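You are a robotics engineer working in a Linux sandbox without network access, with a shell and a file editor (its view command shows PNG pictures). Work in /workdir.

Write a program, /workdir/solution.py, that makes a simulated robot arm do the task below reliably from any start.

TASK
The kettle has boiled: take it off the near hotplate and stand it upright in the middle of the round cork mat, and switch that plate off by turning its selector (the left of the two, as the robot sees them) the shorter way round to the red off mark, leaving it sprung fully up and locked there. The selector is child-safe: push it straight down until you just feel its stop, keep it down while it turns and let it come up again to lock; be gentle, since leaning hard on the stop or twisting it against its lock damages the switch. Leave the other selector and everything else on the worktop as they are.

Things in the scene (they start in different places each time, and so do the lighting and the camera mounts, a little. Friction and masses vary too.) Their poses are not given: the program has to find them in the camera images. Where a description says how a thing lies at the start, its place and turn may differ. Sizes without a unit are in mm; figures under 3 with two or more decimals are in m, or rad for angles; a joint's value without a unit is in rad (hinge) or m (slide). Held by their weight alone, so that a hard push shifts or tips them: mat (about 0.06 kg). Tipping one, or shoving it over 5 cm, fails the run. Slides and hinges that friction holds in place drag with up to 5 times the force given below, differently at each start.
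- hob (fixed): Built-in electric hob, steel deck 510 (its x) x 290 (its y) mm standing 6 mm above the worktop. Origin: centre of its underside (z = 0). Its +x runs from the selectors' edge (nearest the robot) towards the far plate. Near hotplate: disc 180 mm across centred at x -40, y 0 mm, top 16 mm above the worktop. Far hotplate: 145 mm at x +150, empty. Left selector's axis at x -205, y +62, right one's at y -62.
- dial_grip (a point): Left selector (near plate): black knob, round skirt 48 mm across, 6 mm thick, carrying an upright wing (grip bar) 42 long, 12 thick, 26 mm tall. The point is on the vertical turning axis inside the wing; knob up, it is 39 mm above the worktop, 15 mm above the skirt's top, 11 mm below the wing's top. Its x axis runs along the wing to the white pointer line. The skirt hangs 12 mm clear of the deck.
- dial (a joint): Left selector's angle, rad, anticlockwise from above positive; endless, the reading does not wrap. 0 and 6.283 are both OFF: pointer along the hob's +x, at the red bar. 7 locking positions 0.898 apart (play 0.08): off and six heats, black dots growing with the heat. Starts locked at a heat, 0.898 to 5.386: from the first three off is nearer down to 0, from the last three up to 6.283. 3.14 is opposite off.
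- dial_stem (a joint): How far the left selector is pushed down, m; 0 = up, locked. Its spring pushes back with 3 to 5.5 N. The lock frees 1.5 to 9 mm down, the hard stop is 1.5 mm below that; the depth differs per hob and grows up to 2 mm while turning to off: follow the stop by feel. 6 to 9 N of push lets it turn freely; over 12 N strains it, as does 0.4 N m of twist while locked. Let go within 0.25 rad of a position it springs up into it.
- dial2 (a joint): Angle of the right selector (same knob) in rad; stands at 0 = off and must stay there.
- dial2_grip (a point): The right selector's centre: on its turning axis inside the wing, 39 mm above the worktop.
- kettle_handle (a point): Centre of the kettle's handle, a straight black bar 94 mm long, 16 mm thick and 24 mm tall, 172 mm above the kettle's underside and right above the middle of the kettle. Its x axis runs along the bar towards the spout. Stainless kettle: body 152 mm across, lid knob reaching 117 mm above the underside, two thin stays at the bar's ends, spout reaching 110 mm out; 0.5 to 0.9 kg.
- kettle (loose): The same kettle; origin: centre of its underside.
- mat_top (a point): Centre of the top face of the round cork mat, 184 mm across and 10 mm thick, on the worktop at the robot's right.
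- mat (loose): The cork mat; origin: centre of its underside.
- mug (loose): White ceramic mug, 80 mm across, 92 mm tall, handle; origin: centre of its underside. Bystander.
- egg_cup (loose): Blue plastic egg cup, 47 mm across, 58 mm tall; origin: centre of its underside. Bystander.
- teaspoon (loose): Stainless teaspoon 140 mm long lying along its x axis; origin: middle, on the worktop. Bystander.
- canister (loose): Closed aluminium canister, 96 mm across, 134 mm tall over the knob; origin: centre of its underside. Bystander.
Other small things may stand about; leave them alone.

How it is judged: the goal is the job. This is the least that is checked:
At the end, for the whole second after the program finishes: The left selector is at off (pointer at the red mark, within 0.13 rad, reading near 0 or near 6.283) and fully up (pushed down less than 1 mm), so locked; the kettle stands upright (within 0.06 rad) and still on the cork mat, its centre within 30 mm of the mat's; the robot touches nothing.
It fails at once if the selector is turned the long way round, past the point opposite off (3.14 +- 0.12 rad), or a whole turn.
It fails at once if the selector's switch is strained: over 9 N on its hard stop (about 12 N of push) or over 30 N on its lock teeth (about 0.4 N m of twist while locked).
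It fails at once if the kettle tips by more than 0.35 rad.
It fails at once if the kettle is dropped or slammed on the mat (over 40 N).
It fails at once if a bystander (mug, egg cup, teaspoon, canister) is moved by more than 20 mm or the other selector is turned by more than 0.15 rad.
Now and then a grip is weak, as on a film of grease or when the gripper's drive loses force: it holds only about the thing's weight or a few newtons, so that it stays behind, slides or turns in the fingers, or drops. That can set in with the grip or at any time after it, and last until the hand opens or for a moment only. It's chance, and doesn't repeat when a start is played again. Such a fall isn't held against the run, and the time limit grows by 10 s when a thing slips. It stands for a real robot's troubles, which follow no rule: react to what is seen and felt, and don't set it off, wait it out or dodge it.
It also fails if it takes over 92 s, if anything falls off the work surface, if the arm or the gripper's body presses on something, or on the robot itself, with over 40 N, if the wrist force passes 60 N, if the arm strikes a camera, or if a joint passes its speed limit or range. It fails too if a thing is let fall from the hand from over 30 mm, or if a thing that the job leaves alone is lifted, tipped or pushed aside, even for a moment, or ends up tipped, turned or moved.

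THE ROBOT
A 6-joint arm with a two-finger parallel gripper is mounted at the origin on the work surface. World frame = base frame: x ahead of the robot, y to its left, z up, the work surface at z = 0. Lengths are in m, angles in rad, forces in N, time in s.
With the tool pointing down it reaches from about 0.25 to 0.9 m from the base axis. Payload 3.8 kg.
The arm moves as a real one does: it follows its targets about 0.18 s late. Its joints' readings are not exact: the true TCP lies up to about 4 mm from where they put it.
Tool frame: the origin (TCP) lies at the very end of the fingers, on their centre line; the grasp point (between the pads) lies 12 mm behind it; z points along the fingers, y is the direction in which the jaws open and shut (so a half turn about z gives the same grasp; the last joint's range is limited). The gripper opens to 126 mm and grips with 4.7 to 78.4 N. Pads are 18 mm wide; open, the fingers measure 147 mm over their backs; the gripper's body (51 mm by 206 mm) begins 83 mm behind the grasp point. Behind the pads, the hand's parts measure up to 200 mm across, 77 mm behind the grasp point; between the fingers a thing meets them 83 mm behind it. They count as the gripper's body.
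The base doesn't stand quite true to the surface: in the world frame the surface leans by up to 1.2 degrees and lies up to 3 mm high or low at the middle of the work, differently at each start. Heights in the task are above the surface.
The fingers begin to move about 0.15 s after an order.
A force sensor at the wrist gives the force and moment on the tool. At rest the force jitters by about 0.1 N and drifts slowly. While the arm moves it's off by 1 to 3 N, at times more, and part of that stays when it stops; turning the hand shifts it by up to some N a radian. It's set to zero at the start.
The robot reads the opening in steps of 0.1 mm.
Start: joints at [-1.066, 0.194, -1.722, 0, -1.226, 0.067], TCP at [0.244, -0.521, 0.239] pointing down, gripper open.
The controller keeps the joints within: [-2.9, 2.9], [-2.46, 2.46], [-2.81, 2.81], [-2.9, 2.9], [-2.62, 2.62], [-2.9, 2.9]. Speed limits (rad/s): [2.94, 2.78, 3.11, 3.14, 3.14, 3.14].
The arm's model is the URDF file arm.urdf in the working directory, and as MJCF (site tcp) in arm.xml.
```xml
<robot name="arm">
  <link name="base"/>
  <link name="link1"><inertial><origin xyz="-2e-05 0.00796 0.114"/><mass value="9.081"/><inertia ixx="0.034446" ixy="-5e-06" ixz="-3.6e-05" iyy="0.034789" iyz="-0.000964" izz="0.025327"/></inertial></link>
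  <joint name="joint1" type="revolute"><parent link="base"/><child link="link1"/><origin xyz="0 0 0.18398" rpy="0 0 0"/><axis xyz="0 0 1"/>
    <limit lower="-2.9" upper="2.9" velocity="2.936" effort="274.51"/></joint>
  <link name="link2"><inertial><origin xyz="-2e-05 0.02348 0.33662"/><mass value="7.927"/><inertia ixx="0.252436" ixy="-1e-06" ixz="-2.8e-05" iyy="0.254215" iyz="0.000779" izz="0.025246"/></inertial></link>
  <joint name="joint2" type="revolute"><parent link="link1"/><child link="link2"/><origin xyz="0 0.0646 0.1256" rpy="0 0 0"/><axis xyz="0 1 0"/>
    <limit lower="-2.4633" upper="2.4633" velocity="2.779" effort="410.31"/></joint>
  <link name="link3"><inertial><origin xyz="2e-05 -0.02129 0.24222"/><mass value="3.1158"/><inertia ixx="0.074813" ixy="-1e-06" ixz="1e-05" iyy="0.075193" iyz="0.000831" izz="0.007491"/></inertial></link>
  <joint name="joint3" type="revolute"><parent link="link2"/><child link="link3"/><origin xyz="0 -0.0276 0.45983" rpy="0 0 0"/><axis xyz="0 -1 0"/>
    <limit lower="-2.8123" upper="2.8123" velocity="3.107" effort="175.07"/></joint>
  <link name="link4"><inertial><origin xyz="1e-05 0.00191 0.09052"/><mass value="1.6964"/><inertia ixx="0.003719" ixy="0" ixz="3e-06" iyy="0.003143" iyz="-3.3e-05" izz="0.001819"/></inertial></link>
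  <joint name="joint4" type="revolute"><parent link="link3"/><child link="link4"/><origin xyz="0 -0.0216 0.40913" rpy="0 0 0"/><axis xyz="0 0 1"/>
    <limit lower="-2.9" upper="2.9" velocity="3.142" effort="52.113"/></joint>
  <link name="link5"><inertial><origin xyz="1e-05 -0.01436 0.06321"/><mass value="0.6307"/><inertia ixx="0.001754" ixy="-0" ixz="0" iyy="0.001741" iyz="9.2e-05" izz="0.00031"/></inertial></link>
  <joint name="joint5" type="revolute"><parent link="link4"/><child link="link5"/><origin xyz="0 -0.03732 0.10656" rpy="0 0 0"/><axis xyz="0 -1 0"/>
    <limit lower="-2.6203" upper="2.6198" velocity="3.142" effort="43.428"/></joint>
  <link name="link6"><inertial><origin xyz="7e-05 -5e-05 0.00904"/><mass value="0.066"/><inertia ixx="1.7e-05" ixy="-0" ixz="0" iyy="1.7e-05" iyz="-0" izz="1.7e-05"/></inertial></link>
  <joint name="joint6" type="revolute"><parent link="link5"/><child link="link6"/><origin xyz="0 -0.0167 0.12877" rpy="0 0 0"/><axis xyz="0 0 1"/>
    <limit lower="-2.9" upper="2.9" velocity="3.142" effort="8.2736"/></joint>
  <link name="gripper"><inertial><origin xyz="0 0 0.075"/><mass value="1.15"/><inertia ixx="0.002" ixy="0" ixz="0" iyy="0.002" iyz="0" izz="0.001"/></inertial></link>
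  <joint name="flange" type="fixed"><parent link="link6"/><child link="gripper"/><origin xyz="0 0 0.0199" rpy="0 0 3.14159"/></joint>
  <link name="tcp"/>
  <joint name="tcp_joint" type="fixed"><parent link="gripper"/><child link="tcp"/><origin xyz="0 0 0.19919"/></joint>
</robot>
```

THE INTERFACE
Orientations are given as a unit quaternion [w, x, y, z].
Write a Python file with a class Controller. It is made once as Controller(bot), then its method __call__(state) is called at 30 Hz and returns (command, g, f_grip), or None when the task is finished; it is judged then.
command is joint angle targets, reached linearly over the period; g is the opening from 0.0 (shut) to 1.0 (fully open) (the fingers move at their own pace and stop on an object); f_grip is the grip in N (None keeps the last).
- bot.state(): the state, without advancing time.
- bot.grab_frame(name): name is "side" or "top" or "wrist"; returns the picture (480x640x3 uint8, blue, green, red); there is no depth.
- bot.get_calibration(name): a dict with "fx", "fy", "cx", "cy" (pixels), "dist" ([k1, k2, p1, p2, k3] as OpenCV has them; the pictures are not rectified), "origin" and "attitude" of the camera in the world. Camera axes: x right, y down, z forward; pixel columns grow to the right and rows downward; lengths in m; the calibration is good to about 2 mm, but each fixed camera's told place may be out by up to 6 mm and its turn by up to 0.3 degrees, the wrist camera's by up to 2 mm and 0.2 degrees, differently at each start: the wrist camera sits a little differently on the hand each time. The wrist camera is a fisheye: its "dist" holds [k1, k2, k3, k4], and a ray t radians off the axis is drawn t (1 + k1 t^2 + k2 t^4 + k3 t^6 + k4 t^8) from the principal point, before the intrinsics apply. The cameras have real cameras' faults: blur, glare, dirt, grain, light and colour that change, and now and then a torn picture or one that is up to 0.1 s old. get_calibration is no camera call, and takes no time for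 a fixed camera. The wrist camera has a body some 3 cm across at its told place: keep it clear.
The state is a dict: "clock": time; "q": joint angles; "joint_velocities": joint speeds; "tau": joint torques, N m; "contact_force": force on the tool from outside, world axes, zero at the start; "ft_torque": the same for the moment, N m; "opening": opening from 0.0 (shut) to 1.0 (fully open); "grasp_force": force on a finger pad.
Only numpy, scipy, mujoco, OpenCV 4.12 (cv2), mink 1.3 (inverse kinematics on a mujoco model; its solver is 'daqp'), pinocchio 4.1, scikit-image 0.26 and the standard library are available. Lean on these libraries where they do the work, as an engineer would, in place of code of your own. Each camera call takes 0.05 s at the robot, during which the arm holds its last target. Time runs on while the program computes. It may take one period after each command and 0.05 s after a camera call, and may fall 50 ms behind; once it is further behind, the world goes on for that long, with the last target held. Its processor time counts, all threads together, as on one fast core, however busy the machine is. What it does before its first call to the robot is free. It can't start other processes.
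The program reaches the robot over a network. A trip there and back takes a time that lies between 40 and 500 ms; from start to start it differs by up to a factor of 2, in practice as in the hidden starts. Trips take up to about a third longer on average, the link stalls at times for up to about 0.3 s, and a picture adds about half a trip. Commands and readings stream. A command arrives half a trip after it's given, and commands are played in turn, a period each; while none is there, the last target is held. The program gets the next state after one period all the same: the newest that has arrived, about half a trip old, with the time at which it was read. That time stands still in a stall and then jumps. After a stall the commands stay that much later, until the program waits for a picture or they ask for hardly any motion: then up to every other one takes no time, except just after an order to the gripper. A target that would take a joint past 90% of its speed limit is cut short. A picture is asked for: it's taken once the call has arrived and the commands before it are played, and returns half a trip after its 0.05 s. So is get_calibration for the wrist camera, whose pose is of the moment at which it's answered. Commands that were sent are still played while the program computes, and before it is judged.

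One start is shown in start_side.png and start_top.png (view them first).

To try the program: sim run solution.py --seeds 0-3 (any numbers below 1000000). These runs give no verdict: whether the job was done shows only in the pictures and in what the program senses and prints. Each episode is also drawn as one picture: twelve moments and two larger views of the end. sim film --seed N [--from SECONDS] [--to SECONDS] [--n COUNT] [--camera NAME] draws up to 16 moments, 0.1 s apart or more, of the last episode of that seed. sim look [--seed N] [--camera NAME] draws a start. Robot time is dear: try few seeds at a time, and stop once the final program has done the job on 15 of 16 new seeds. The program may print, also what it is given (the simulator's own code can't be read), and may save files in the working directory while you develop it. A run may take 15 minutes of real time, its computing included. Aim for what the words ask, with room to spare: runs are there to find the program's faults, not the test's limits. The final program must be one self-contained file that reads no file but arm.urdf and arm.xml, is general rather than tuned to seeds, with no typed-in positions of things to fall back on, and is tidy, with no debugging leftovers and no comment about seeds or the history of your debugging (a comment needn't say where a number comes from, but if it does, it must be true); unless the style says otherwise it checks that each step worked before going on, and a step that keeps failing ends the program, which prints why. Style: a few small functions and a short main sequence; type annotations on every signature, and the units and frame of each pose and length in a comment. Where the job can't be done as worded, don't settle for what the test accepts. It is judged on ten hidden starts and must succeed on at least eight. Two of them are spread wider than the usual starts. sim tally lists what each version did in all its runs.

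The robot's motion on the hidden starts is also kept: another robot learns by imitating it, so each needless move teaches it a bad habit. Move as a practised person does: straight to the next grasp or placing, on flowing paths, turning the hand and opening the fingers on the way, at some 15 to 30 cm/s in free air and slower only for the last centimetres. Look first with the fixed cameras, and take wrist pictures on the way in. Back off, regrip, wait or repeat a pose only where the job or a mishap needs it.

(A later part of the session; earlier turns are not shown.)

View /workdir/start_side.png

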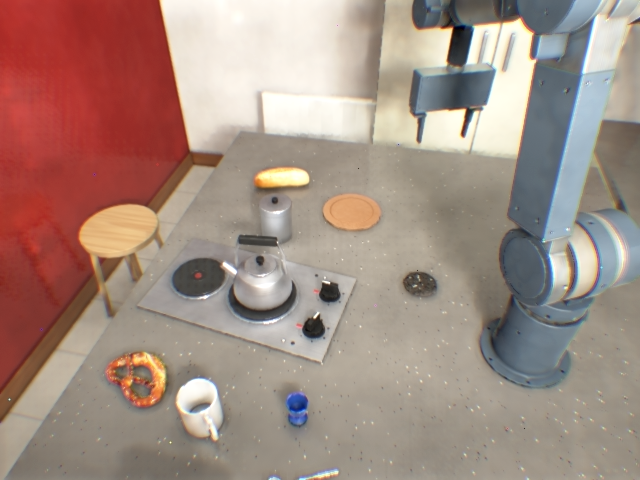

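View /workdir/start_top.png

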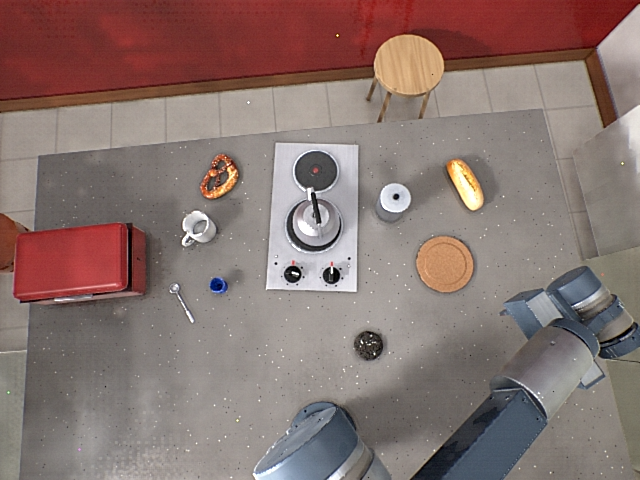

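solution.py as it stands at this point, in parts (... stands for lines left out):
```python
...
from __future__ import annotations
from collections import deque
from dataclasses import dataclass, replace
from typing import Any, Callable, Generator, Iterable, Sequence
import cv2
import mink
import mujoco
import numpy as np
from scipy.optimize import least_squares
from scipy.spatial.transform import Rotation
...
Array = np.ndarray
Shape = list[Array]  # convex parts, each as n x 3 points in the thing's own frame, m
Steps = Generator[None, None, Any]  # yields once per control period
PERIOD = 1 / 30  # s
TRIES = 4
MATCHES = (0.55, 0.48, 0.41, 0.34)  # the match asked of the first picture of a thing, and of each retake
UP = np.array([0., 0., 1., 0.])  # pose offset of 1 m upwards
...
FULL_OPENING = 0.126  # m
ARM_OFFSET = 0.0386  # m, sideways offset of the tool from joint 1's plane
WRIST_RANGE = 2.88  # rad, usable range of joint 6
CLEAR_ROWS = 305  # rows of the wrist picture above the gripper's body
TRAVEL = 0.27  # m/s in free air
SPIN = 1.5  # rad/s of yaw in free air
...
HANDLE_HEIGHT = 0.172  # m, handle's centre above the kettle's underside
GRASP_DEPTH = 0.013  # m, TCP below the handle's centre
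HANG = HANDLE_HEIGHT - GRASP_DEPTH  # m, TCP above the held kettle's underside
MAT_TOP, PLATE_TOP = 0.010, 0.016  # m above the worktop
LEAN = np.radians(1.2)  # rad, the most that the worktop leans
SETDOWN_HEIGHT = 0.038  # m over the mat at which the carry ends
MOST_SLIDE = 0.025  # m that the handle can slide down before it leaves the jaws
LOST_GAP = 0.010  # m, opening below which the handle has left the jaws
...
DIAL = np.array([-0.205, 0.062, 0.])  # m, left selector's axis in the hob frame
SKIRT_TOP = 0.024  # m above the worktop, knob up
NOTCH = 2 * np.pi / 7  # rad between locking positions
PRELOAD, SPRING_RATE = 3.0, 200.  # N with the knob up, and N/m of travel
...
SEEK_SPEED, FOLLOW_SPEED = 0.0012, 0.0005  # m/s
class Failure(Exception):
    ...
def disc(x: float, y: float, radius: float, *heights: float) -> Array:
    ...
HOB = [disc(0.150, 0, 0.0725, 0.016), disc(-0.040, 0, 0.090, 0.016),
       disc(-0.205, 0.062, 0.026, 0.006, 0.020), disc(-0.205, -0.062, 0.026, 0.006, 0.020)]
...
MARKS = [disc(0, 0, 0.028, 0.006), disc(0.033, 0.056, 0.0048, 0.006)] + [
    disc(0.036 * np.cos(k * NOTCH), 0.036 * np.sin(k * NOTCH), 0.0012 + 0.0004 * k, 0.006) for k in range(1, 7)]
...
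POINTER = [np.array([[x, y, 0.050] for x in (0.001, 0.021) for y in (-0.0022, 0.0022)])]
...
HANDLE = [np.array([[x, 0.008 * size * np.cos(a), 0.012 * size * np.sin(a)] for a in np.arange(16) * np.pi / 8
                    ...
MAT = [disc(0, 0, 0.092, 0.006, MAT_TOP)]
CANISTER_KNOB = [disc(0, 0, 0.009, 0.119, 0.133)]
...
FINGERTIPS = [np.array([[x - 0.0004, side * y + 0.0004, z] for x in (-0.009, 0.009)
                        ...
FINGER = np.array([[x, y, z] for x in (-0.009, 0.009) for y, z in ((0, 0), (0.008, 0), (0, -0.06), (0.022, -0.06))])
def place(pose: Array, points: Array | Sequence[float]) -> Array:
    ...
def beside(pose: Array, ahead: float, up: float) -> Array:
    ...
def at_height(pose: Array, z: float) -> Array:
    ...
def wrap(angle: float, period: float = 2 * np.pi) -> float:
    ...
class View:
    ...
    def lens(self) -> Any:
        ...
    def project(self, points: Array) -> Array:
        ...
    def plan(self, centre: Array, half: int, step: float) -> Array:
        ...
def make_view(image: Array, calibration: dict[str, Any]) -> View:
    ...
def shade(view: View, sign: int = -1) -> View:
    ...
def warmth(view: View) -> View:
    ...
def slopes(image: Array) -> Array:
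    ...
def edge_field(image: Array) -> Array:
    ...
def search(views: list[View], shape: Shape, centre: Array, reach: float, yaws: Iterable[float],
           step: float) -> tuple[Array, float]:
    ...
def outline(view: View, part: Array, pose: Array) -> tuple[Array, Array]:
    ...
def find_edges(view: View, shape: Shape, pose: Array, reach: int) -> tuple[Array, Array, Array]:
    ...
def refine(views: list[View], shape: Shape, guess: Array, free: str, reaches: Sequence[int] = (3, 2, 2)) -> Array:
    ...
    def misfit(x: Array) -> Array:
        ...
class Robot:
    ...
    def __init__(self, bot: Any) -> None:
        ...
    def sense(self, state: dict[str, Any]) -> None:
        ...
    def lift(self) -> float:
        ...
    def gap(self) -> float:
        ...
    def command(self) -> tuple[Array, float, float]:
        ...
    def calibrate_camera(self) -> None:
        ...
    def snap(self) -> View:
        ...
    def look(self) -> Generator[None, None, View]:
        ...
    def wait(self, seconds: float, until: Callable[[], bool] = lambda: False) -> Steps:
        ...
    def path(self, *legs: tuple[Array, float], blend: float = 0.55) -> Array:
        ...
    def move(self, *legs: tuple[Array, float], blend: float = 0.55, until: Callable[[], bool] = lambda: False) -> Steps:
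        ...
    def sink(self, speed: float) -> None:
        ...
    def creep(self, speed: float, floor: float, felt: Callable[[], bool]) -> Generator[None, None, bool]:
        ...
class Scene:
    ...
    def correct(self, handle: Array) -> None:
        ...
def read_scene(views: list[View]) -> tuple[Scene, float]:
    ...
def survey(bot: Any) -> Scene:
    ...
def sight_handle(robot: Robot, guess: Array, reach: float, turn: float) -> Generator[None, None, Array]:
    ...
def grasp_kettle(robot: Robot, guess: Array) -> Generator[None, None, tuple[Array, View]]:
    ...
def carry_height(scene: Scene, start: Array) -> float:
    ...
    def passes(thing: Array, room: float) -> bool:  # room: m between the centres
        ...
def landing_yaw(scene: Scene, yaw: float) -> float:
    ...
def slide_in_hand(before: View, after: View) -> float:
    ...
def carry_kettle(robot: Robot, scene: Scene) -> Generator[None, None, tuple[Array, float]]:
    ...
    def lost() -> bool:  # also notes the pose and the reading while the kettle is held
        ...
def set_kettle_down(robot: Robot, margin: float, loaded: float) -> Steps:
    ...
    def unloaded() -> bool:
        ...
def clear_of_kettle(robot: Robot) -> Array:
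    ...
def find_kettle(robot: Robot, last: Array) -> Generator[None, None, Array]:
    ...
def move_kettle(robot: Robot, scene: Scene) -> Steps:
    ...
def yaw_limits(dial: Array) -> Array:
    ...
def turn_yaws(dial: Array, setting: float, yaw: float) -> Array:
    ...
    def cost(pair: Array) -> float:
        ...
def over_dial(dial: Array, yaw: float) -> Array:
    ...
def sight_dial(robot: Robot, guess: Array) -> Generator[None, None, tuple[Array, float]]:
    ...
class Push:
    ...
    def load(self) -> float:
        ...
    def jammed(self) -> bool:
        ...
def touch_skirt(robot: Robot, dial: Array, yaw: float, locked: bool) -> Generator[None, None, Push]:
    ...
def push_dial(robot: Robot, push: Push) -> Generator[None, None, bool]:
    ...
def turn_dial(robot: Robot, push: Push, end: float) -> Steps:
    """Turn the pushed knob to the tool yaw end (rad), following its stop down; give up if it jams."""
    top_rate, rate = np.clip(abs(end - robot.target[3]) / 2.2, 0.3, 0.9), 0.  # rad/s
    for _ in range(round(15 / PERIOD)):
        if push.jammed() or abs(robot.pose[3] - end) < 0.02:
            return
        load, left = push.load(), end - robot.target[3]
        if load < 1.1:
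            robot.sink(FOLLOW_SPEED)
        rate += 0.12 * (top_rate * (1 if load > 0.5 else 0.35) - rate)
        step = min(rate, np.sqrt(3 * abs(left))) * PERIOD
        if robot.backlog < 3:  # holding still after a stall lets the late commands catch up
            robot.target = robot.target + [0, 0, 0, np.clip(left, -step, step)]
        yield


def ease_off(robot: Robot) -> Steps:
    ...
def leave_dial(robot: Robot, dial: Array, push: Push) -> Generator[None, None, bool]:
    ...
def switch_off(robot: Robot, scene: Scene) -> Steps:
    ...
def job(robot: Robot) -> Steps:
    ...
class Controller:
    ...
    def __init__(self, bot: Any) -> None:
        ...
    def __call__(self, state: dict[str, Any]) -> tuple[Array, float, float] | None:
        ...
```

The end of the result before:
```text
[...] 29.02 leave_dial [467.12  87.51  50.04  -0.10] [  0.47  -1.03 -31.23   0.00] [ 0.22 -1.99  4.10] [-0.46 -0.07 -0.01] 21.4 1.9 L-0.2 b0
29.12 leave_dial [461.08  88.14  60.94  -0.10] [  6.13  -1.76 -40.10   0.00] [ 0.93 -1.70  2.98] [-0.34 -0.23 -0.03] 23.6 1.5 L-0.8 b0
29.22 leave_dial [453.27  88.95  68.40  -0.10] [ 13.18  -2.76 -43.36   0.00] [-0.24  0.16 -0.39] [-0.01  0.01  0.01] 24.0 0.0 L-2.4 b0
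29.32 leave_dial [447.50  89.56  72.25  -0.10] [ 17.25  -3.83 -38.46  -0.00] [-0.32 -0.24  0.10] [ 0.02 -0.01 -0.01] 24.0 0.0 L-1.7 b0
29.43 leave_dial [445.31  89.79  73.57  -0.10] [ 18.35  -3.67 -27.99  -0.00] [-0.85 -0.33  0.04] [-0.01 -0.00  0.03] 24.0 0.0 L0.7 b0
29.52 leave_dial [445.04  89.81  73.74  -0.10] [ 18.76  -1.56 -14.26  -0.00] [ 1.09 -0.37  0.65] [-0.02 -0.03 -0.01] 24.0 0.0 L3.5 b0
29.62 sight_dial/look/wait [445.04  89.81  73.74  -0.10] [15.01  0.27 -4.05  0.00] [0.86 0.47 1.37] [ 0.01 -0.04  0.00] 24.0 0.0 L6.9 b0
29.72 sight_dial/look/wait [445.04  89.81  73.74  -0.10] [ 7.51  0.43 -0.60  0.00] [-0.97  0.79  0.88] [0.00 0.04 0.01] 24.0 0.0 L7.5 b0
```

```bash
cd /workdir && cat > pk.py <<'E'
import pickle,glob,os,numpy as np
for f in sorted(glob.glob('log/*.pkl'),key=os.path.getmtime)[-24:]:
    L,P,E=pickle.load(open(f,'rb'))
    idx=[i for i,l in enumerate(L) if 'turn_dial' in l['tag']]
    if not idx or 'load' not in L[0]: continue
    a=idx[0]; b=a
    while 'turn_dial' in L[b+1]['tag']: b+=1
    ld=np.array([l['load'] for l in L]); z=np.array([l['p'][2] for l in L])*1e3; c=np.array([l['cmd'][2] for l in L])*1e3; y=np.array([l['cmd'][3] for l in L])
    print(f[4:-4],'turn %.2f'%(y[b]-y[a]),'first %.1f mid %.1f end %.1f'%(ld[a:a+25].max(),ld[a+25:b-8].max() if b-8>a+25 else 0,ld[b-8:b+25].max()),'cmd sink %.2f real %.2f'%(c[a]-c[b],z[a+12]-z[b]))
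    print('    left',' '.join('%4.2f'%abs(y[b]-y[i]) for i in range(a,b+12,6)))
    print('    load',' '.join('%4.1f'%ld[i] for i in range(a,b+12,6)))
    print('    cmd ',' '.join('%4.2f'%(c[a]-c[min(i,b)]) for i in range(a,b+12,6)))
    print('    z   ',' '.join('%4.2f'%(z[a]-z[i]) for i in range(a,b+12,6)))
E
python pk.py
```

```text
19094_5 turn -2.69 first 3.8 mid 2.6 end 2.9 cmd sink 1.82 real 1.82
    left 2.69 2.60 2.45 2.29 2.11 1.93 1.76 1.65 1.58 1.52 1.45 1.33 1.16 0.99 0.83 0.73 0.66 0.60 0.54 0.41 0.25 0.10 0.02 0.00 0.00 0.00
    load  2.8  3.6  3.7  3.1  1.7  0.9  0.3 -0.1 -0.1 -0.1  1.4  1.5  1.9  1.4 -0.3  0.0 -0.5  0.0  0.8  1.2  1.9  2.4  2.3  2.4  2.3  2.9
    cmd  0.00 0.00 0.00 0.00 0.00 0.12 0.26 0.40 0.54 0.68 0.82 0.84 0.84 0.89 1.03 1.17 1.31 1.45 1.59 1.73 1.82 1.82 1.82 1.82 1.82 1.82
    z    0.00 0.06 0.06 0.07 0.07 0.08 0.08 0.11 0.11 0.31 0.84 0.90 1.02 1.07 1.11 1.17 1.33 1.42 1.56 1.64 1.76 1.84 1.89 1.88 1.88 1.88
19102_18 turn -1.79 first 3.7 mid 2.0 end 3.6 cmd sink 1.66 real 1.27
    left 1.79 1.71 1.58 1.43 1.27 1.14 1.06 1.00 0.95 0.89 0.78 0.63 0.47 0.31 0.15 0.04 0.00 0.00 0.00 0.00
    load  2.8  3.5  3.6  2.5  0.8 -0.3 -0.2 -0.7 -0.3  0.9  0.7  1.4  1.4  1.6  0.7  0.8  1.2  2.4  3.3  3.4
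    cmd  0.00 0.00 0.00 0.00 0.12 0.26 0.40 0.54 0.68 0.82 0.96 1.10 1.14 1.17 1.31 1.45 1.59 1.66 1.66 1.66
    z    0.00 0.05 0.05 0.06 0.07 0.06 0.07 0.07 0.15 0.62 0.69 0.80 0.89 0.99 1.03 1.10 1.18 1.30 1.37 1.39
19208_486 turn -0.90 first 3.6 mid 2.5 end 2.2 cmd sink 0.37 real 0.33
    left 0.90 0.86 0.80 0.73 0.65 0.57 0.49 0.41 0.33 0.25 0.18 0.11 0.05 0.00 0.00 0.00 0.00
    load  2.5  3.6  3.4  2.8  2.3  2.1  1.4  1.6  1.2  0.8  0.5  0.6  1.1  1.6  2.0  1.7  1.9
    cmd  0.00 0.00 0.00 0.00 0.00 0.00 0.00 0.00 0.00 0.08 0.18 0.28 0.35 0.37 0.37 0.37 0.37
    z    0.00 0.07 0.07 0.08 0.08 0.09 0.10 0.15 0.15 0.16 0.16 0.22 0.32 0.37 0.40 0.40 0.40
19208_136 turn -1.79 first 4.6 mid 2.1 end 2.0 cmd sink 0.97 real 1.01
    left 1.79 1.72 1.60 1.46 1.31 1.15 1.00 0.89 0.82 0.75 0.69 0.63 0.57 0.49 0.40 0.29 0.15 0.04 0.00 0.00 0.00 0.00
    load  2.9  4.0  4.4  3.9  2.4  1.3  0.4 -0.1 -0.4 -0.3 -0.2  0.2  0.2  0.4  0.5  1.1  1.4  1.6  1.9  1.3  1.6  1.5
    cmd  0.00 0.00 0.00 0.00 0.00 0.00 0.08 0.18 0.28 0.38 0.48 0.58 0.68 0.78 0.88 0.93 0.95 0.95 0.95 0.97 0.97 0.97
    z    0.00 0.09 0.09 0.10 0.11 0.12 0.13 0.13 0.14 0.14 0.15 0.15 0.73 0.82 0.89 0.97 1.04 1.09 1.10 1.10 1.11 1.11
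19209_298 turn -1.79 first 3.3 mid 1.5 end 3.0 cmd sink 1.05 real 1.18
    left 1.79 1.72 1.60 1.46 1.31 1.15 1.04 0.96 0.90 0.83 0.77 0.71 0.61 0.48 0.33 0.17 0.05 0.00 0.00 0.00 0.00
    load  2.5  3.2  3.1  2.3  1.3  0.1 -0.2 -0.8 -0.7 -0.1 -0.2  0.8  1.0  1.1  1.2  0.8  1.1  1.9  2.3  2.8  2.9
    cmd  0.00 0.00 0.00 0.00 0.00 0.10 0.20 0.30 0.40 0.50 0.60 0.70 0.80 0.80 0.85 0.90 1.00 1.05 1.05 1.05 1.05
    z    0.00 0.06 0.07 0.07 0.09 0.11 0.25 0.27 0.28 0.29 0.35 0.85 0.90 0.98 1.05 1.10 1.15 1.20 1.24 1.25 1.25
19220_107 turn -0.90 first 4.7 mid 4.7 end 1.5 cmd sink 0.02 real 0.20
    left 0.90 0.86 0.80 0.73 0.65 0.57 0.49 0.41 0.33 0.25 0.17 0.09 0.01 0.00 0.00 0.00 0.00
    load  3.1  4.5  4.6  4.4  3.3  4.6  3.6  3.6  2.8  2.5  1.6  1.5  1.1  1.5  1.2  0.9  0.6
    cmd  0.00 0.00 0.00 0.00 0.00 0.00 0.00 0.00 0.00 0.00 0.00 0.00 0.02 0.02 0.02 0.02 0.02
    z    0.00 0.10 0.11 0.11 0.12 0.27 0.27 0.28 0.28 0.29 0.29 0.30 0.30 0.30 0.30 0.31 0.31
19365_824 turn -1.37 first 3.8 mid 1.4 end 1.4 cmd sink 1.23 real 0.97
    left 1.37 1.32 1.23 1.12 1.00 0.88 0.77 0.70 0.64 0.59 0.54 0.49 0.44 0.35 0.24 0.13 0.03 0.00 0.00 0.00
    load  3.0  3.8  3.2  2.5  1.2  0.6  0.1  0.0 -0.4 -0.8 -0.4 -0.2  0.8  1.2  1.1  0.8  0.5  0.7  0.5  1.3
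    cmd  0.00 0.00 0.00 0.00 0.00 0.07 0.17 0.27 0.37 0.47 0.57 0.67 0.77 0.85 0.85 0.93 1.03 1.13 1.23 1.23
    z    0.00 0.06 0.05 0.05 0.05 0.08 0.07 0.06 0.09 0.07 0.07 0.47 0.68 0.75 0.81 0.85 0.86 0.97 1.02 1.08
19368_290 turn -1.37 first 3.8 mid 2.4 end 1.9 cmd sink 1.08 real 1.07
    left 1.37 1.32 1.24 1.13 1.02 0.90 0.78 0.68 0.61 0.55 0.50 0.46 0.41 0.37 0.32 0.27 0.17 0.07 0.00 0.00 0.00 0.00 0.00
    load  2.5  3.8  3.6  3.5  2.7  1.6  0.5 -0.2 -0.0  0.1 -0.1 -0.3 -0.2  0.3  0.5  0.9  1.3  1.3  1.6  1.6  0.8  1.0  1.0
    cmd  0.00 0.00 0.00 0.00 0.00 0.00 0.07 0.17 0.27 0.37 0.47 0.57 0.67 0.77 0.87 0.97 1.03 1.03 1.03 1.03 1.07 1.08 1.08
    z    0.00 0.07 0.08 0.08 0.09 0.10 0.12 0.12 0.13 0.13 0.13 0.13 0.30 0.75 0.80 0.88 0.95 1.03 1.10 1.13 1.15 1.15 1.16
19549_936 turn 2.58 first 3.9 mid 3.1 end 3.5 cmd sink 1.72 real 1.92
    left 2.58 2.50 2.37 2.21 2.04 1.87 1.71 1.60 1.52 1.45 1.38 1.31 1.23 1.12 0.98 0.82 0.65 0.51 0.41 0.33 0.26 0.16 0.06 0.00 0.00 0.00 0.00
    load  2.7  3.6  3.9  3.0  2.3  0.9  0.1  0.1  0.0 -0.3  0.0 -0.0  0.3  0.8  0.7  0.7  0.5 -0.5  0.1  0.3  0.5  0.5  1.2  3.1  3.4  3.5  3.4
    cmd  0.00 0.00 0.00 0.00 0.00 0.05 0.15 0.25 0.35 0.45 0.55 0.65 0.75 0.85 0.95 1.03 1.13 1.23 1.33 1.43 1.53 1.63 1.72 1.72 1.72 1.72 1.72
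    z    0.00 0.07 0.07 0.07 0.09 0.11 0.12 0.14 0.15 0.21 0.26 0.75 0.81 0.88 1.01 1.09 1.18 1.27 1.42 1.51 1.59 1.66 1.73 1.94 1.98 1.98 1.99
19551_550 turn 1.68 first 4.5 mid 1.8 end 1.9 cmd sink 1.20 real 1.09
    left 1.68 1.62 1.50 1.37 1.23 1.08 0.95 0.86 0.80 0.73 0.68 0.62 0.57 0.51 0.46 0.39 0.30 0.18 0.06 0.00 0.00 0.00 0.00
    load  2.9  3.8  4.5  2.8  2.1  0.6 -0.1 -0.2 -0.6  0.1  0.3 -0.0 -0.1  0.2  0.1  0.4  1.0  1.1  1.7  1.8  1.6  1.2  1.1
    cmd  0.00 0.00 0.00 0.00 0.00 0.05 0.15 0.25 0.35 0.45 0.55 0.65 0.75 0.85 0.95 1.05 1.15 1.20 1.20 1.20 1.20 1.20 1.20
    z    0.00 0.06 0.07 0.07 0.07 0.07 0.06 0.05 0.05 0.05 0.05 0.08 0.63 0.69 0.77 0.85 0.94 1.01 1.07 1.12 1.14 1.16 1.15
19553_871 turn -1.68 first 3.4 mid 1.6 end 1.6 cmd sink 1.25 real 1.08
    left 1.68 1.62 1.50 1.37 1.23 1.11 1.03 0.96 0.90 0.85 0.79 0.74 0.65 0.53 0.39 0.24 0.10 0.02 0.00 0.00 0.00
    load  2.8  3.4  3.0  1.9  0.8 -0.2 -0.5 -0.5 -0.2 -0.4 -0.5  0.5  0.7  1.3  1.1  1.0  0.1  0.6  0.8  1.2  1.5
    cmd  0.00 0.00 0.00 0.00 0.03 0.13 0.23 0.33 0.43 0.53 0.63 0.73 0.83 0.85 0.85 0.90 1.00 1.10 1.20 1.25 1.25
    z    0.00 0.04 0.03 0.04 0.04 0.04 0.07 0.07 0.06 0.07 0.06 0.66 0.71 0.80 0.87 0.90 0.92 0.98 1.05 1.12 1.18
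19605_992 turn 0.90 first 4.5 mid 3.0 end 4.9 cmd sink 0.60 real 0.05
    left 0.90 0.86 0.80 0.73 0.65 0.57 0.49 0.41 0.33 0.25 0.17 0.09 0.04 0.00 0.00 0.00 0.00
    load  3.2  4.4  4.3  3.8  3.0  2.5  1.9  1.2  1.3  0.9  0.9  0.4  0.2  0.4  0.5  2.7  4.9
    cmd  0.00 0.00 0.00 0.00 0.00 0.00 0.00 0.00 0.00 0.07 0.17 0.27 0.37 0.47 0.57 0.60 0.60
    z    0.00 0.09 0.09 0.09 0.09 0.09 0.10 0.10 0.10 0.11 0.11 0.11 0.11 0.14 0.14 0.42 0.56
19607_944 turn 2.69 first 4.0 mid 2.0 end 1.6 cmd sink 1.58 real 1.76
    left 2.69 2.61 2.48 2.32 2.15 1.98 1.82 1.71 1.63 1.56 1.49 1.42 1.36 1.28 1.17 1.04 0.88 0.75 0.65 0.55 0.47 0.38 0.25 0.10 0.02 0.00 0.00 0.00 0.00
    load  2.9  3.6  4.0  3.5  2.0  1.2 -0.2 -0.2 -0.3  0.2 -0.1  0.0 -0.1  0.6  0.6  0.8  0.6  0.5  0.5  0.5  0.1  1.2  1.0  1.7  1.4  1.2  1.3  1.4  1.6
    cmd  0.00 0.00 0.00 0.00 0.00 0.00 0.08 0.18 0.28 0.38 0.47 0.57 0.67 0.77 0.87 0.97 1.07 1.17 1.27 1.37 1.47 1.55 1.58 1.58 1.58 1.58 1.58 1.58 1.58
    z    0.00 0.05 0.05 0.06 0.07 0.08 0.10 0.10 0.11 0.26 0.31 0.32 0.70 0.92 1.00 1.09 1.18 1.28 1.38 1.47 1.56 1.64 1.72 1.77 1.80 1.81 1.81 1.81 1.81
19609_191 turn 2.69 first 4.0 mid 2.3 end 2.4 cmd sink 2.37 real 1.85
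    left 2.69 2.61 2.48 2.32 2.15 1.98 1.80 1.67 1.58 1.50 1.43 1.37 1.30 1.24 1.18 1.11 1.05 0.99 0.92 0.86 0.80 0.73 0.67 0.61 0.55 0.48 0.42 0.36 0.28 0.17 0.06 0.00 0.00 0.00 0.00
    load  2.7  3.8  3.9  3.5  2.5  1.7  0.1  0.0  0.0  0.3 -0.3  0.0 -1.2 -0.0  0.4  0.2  0.2  0.3 -0.1  0.2 -0.3  0.1  0.1 -0.4 -0.2 -0.0  0.4  0.0  0.4  1.3  1.2  1.9  1.7  2.0  2.2
    cmd  0.00 0.00 0.00 0.00 0.00 0.00 0.08 0.18 0.28 0.38 0.48 0.58 0.68 0.78 0.87 0.97 1.07 1.17 1.27 1.37 1.47 1.57 1.67 1.77 1.87 1.97 2.07 2.17 2.27 2.33 2.37 2.37 2.37 2.37 2.37
    z    0.00 0.09 0.09 0.09 0.09 0.08 0.07 0.05 0.03 0.02 0.01 0.01 0.02 0.48 0.53 0.61 0.67 0.74 0.82 0.90 0.99 1.07 1.16 1.25 1.32 1.39 1.51 1.57 1.64 1.74 1.80 1.86 1.91 1.94 1.94
19636_282 turn 1.79 first 4.1 mid 2.0 end 2.2 cmd sink 0.88 real 1.11
    left 1.79 1.72 1.60 1.46 1.31 1.15 1.00 0.89 0.82 0.75 0.69 0.63 0.57 0.47 0.33 0.18 0.06 0.00 0.00 0.00 0.00
    load  2.8  4.0  4.0  3.3  1.7  1.3 -0.4 -0.9 -0.3 -0.2 -0.4 -0.1  0.9  1.2  1.0  1.7  1.8  2.0  1.8  2.1  1.9
    cmd  0.00 0.00 0.00 0.00 0.00 0.00 0.07 0.17 0.27 0.37 0.47 0.57 0.67 0.75 0.85 0.88 0.88 0.88 0.88 0.88 0.88
    z    0.00 0.09 0.10 0.11 0.14 0.17 0.20 0.28 0.31 0.33 0.34 0.43 0.88 0.93 1.00 1.06 1.14 1.19 1.20 1.21 1.21
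19652_480 turn 2.69 first 3.8 mid 2.1 end 2.1 cmd sink 2.52 real 2.01
    left 2.69 2.61 2.48 2.32 2.15 1.99 1.88 1.79 1.72 1.65 1.59 1.52 1.46 1.39 1.33 1.27 1.21 1.14 1.08 1.02 0.95 0.89 0.83 0.76 0.70 0.64 0.58 0.51 0.44 0.32 0.17 0.05 0.00 0.00 0.00 0.00
    load  2.5  3.6  3.7  2.4  1.7 -0.2 -0.3 -0.5 -0.2 -0.5 -0.6 -0.5 -0.6 -0.5 -0.0 -0.3 -0.4 -0.1 -0.3 -0.3 -0.3 -0.1 -0.6 -0.1 -0.4 -0.3 -0.4  0.4  0.8  1.1  0.9  1.9  1.8  2.0  1.8  1.8
    cmd  0.00 0.00 0.00 0.00 0.00 0.07 0.17 0.27 0.37 0.47 0.57 0.67 0.77 0.87 0.97 1.07 1.17 1.27 1.37 1.47 1.57 1.67 1.77 1.87 1.97 2.07 2.17 2.27 2.37 2.45 2.48 2.52 2.52 2.52 2.52 2.52
    z    0.00 0.07 0.07 0.07 0.07 0.06 0.04 0.00 -0.01 -0.02 -0.02 -0.02 0.41 0.53 0.61 0.68 0.76 0.85 0.93 1.02 1.10 1.19 1.27 1.36 1.44 1.54 1.62 1.70 1.78 1.86 1.94 2.00 2.05 2.07 2.07 2.07
19821_480 turn 2.69 first 4.0 mid 1.2 end 2.4 cmd sink 2.43 real 1.98
    left 2.69 2.61 2.48 2.32 2.15 2.00 1.89 1.81 1.74 1.67 1.60 1.54 1.48 1.41 1.35 1.29 1.22 1.16 1.10 1.04 0.97 0.91 0.85 0.78 0.72 0.63 0.49 0.33 0.18 0.06 0.00 0.00 0.00 0.00
    load  2.9  3.8  3.8  3.0  1.7  0.0 -0.3 -0.2 -0.3 -0.5 -0.6 -0.1  0.0 -0.3 -0.0 -0.2 -0.4 -0.5 -0.2 -0.1 -0.2 -0.1 -0.0 -0.0  0.4  0.7  1.2  1.0  1.1  0.8  1.2  1.7  2.0  2.4
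    cmd  0.00 0.00 0.00 0.00 0.00 0.08 0.18 0.28 0.38 0.48 0.58 0.68 0.78 0.88 0.98 1.08 1.18 1.28 1.38 1.48 1.58 1.68 1.78 1.88 1.98 2.08 2.15 2.17 2.27 2.35 2.43 2.43 2.43 2.43
    z    0.00 0.07 0.07 0.07 0.07 0.07 0.03 0.02 0.01 0.01 0.01 0.20 0.54 0.61 0.69 0.77 0.86 0.95 1.03 1.11 1.20 1.28 1.37 1.45 1.52 1.60 1.68 1.77 1.82 1.87 1.95 2.02 2.06 2.06
19823_254 turn 2.69 first 3.7 mid 1.9 end 2.0 cmd sink 2.03 real 1.93
    left 2.69 2.61 2.48 2.32 2.15 1.98 1.84 1.74 1.66 1.59 1.53 1.46 1.40 1.31 1.20 1.11 1.03 0.93 0.86 0.82 0.72 0.59 0.50 0.42 0.35 0.27 0.14 0.04 0.00 0.00 0.00 0.00
    load  2.6  3.3  3.6  3.2  2.0  0.6  0.3 -0.2 -0.0 -0.3 -0.1 -0.5 -0.0  0.6  0.4  0.4  0.6  0.1  0.2  0.5  0.6  0.2  0.1  0.1  0.3  0.7  0.9  1.9  1.7  1.9  1.5  1.7
    cmd  0.00 0.00 0.00 0.00 0.00 0.03 0.13 0.23 0.33 0.43 0.53 0.63 0.73 0.83 0.93 1.03 1.13 1.23 1.33 1.35 1.38 1.48 1.58 1.68 1.78 1.88 1.98 2.03 2.03 2.03 2.03 2.03
    z    0.00 0.06 0.06 0.06 0.06 0.06 0.06 0.26 0.27 0.27 0.27 0.27 0.78 0.86 0.95 1.04 1.12 1.21 1.29 1.30 1.41 1.45 1.48 1.57 1.65 1.73 1.80 1.87 1.94 1.98 1.99 1.99
19824_647 turn -2.69 first 4.4 mid 4.5 end 1.3 cmd sink 1.20 real 1.71
    left 2.69 2.61 2.48 2.32 2.15 1.98 1.80 1.62 1.44 1.27 1.15 1.07 1.00 0.93 0.86 0.80 0.73 0.67 0.61 0.54 0.47 0.34 0.18 0.06 0.00 0.00 0.00 0.00
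    load  2.7  4.1  4.0  3.9  4.4  3.5  2.9  2.4  1.1  0.2  0.0 -0.4 -0.4 -0.2 -0.2 -0.1 -0.0  0.0 -0.1  0.4  1.6  1.4  1.6  1.5  1.4  1.1  0.5  0.5
    cmd  0.00 0.00 0.00 0.00 0.00 0.00 0.00 0.00 0.00 0.10 0.20 0.22 0.32 0.42 0.52 0.62 0.72 0.82 0.92 1.02 1.08 1.08 1.08 1.08 1.08 1.10 1.20 1.20
    z    0.00 0.11 0.12 0.15 0.21 0.24 0.30 0.39 0.44 0.55 0.59 0.61 0.69 0.71 0.72 0.85 1.30 1.36 1.45 1.52 1.64 1.71 1.78 1.81 1.83 1.83 1.83 1.83
19832_191 turn 2.69 first 3.7 mid 2.0 end 2.3 cmd sink 2.12 real 1.77
    left 2.69 2.61 2.48 2.32 2.15 1.98 1.81 1.70 1.61 1.54 1.47 1.41 1.34 1.28 1.21 1.15 1.09 1.03 0.96 0.90 0.84 0.77 0.71 0.62 0.49 0.35 0.18 0.06 0.00 0.00 0.00 0.00
    load  2.5  3.6  3.3  3.0  2.0  1.3 -0.1 -0.0  0.1 -0.0  0.1 -0.2 -0.8  0.4 -0.2 -0.7 -0.1 -0.2  0.1 -0.2  0.1  0.0  0.2  0.7  0.8  0.9  1.0  1.5  1.3  1.6  2.0  2.1
    cmd  0.00 0.00 0.00 0.00 0.00 0.00 0.08 0.18 0.28 0.38 0.48 0.58 0.68 0.78 0.88 0.98 1.08 1.18 1.28 1.38 1.48 1.58 1.68 1.78 1.88 1.95 2.05 2.05 2.07 2.12 2.12 2.12
    z    0.00 0.09 0.09 0.09 0.07 0.10 0.08 0.10 0.05 0.07 0.06 0.07 0.08 0.66 0.72 0.80 0.89 0.97 1.06 1.15 1.23 1.32 1.40 1.47 1.55 1.63 1.70 1.77 1.83 1.85 1.87 1.89
19955_940 turn -0.90 first 4.4 mid 3.6 end 5.4 cmd sink 0.58 real 0.04
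    left 0.90 0.86 0.80 0.73 0.65 0.57 0.49 0.41 0.33 0.25 0.17 0.09 0.03 0.00 0.00 0.00 0.00
    load  2.8  4.2  4.4  4.0  3.8  3.2  2.7  2.0  1.6  1.0  0.5  0.6  0.6  0.2 -0.1  2.4  5.2
    cmd  0.00 0.00 0.00 0.00 0.00 0.00 0.00 0.00 0.00 0.08 0.15 0.25 0.35 0.45 0.55 0.58 0.58
    z    0.00 0.11 0.11 0.11 0.12 0.12 0.13 0.14 0.15 0.15 0.15 0.15 0.15 0.15 0.15 0.41 0.57
```

```bash
cd /workdir && python - <<'E'
s=open('solution.py').read()
a="""        if load < 1.1:
            robot.sink(FOLLOW_SPEED)
        rate += 0.12 * (top_rate * (1 if load > 0.5 else 0.35) - rate)
"""
b="""        ending = abs(left) < 0.2  # the arm would sink only after the stop has ceased to recede
        if load < 1.1 and not ending:
            robot.sink(FOLLOW_SPEED)
        rate += 0.12 * (top_rate * (1 if load > 0.5 or ending else 0.35) - rate)
"""
assert a in s
open('solution.py','w').write(s.replace(a,b))
E
cat solution.py devtail.py > dev.py; sim run dev.py --seeds 201 > out.txt; cat out.txt; python summ.py out.txt; python pk.py | tail -5
```

```text
seed 201: ran (31.77 s, 0.49 s of it while the program computed)
  peaks (forces smoothed over 0.04 s; joint_speed as a share of its limit): {'wrist_N': 16.17, 'joint_speed': 0.19}
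  printed:
    the selector is up, +0.03 rad from off; the hardest push was 9.1 N
    done: the kettle is on the mat and the plate is off
    log 20029_940
seed 201 drawn, picture: /workdir/pics/film_52_201.png
1 run
== seed 201 20029_940 t=30.3 stalls 18
  matches HOB 0.79 HOB 0.75 HOB 0.62 HAND 0.70 MAT 0.78 CANI 0.79 POIN 0.80 HAND 0.80 MARK 0.82 POIN 0.91 MARK 0.77 POIN 0.86
  kettle W -4.4 peak 19.5 landing err -5.5 creep 3.7s top 57 mingrip 55 liftpeak 2.3 inhand 0.00 (0, 0)
  dial touch-vis 0.4 depth 7.0 follow 0.04 seek 5.2s turn 2.8s load max 4.2 min -0.3 after 3.4 push max 9.1 lat 5.2 Mz 0.02 gap 12.1 zero 0.1 0.4
  ease 0.8s rise -6.6:4.7/12 -6.2:4.4/12 -5.8:4.5/12 -5.5:4.4/12 -5.1:4.5/12 -4.8:4.6/12 -4.7:3.8/15 -4.4:3.4/21 -3.5:2.5/23 -0.9:1.8/24 2.9:-0.6/24
  settings ['0.848', '0.028'] dial diff [ 0.7 -0.1  1.7 -2.1] q6 0.83
20029_940 turn -0.90 first 4.2 mid 3.5 end 3.4 cmd sink 0.10 real 0.04
    left 0.90 0.86 0.80 0.73 0.65 0.57 0.49 0.41 0.33 0.25 0.17 0.09 0.01 0.00 0.00 0.00
    load  2.7  4.0  4.2  4.1  3.9  2.9  2.5  1.8  1.2  1.0  0.6  0.4  0.4 -0.1  0.4  0.5
    cmd  0.00 0.00 0.00 0.00 0.00 0.00 0.00 0.00 0.00 0.03 0.10 0.10 0.10 0.10 0.10 0.10
    z    0.00 0.10 0.10 0.11 0.12 0.12 0.13 0.14 0.14 0.14 0.15 0.15 0.15 0.15 0.15 0.15
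```

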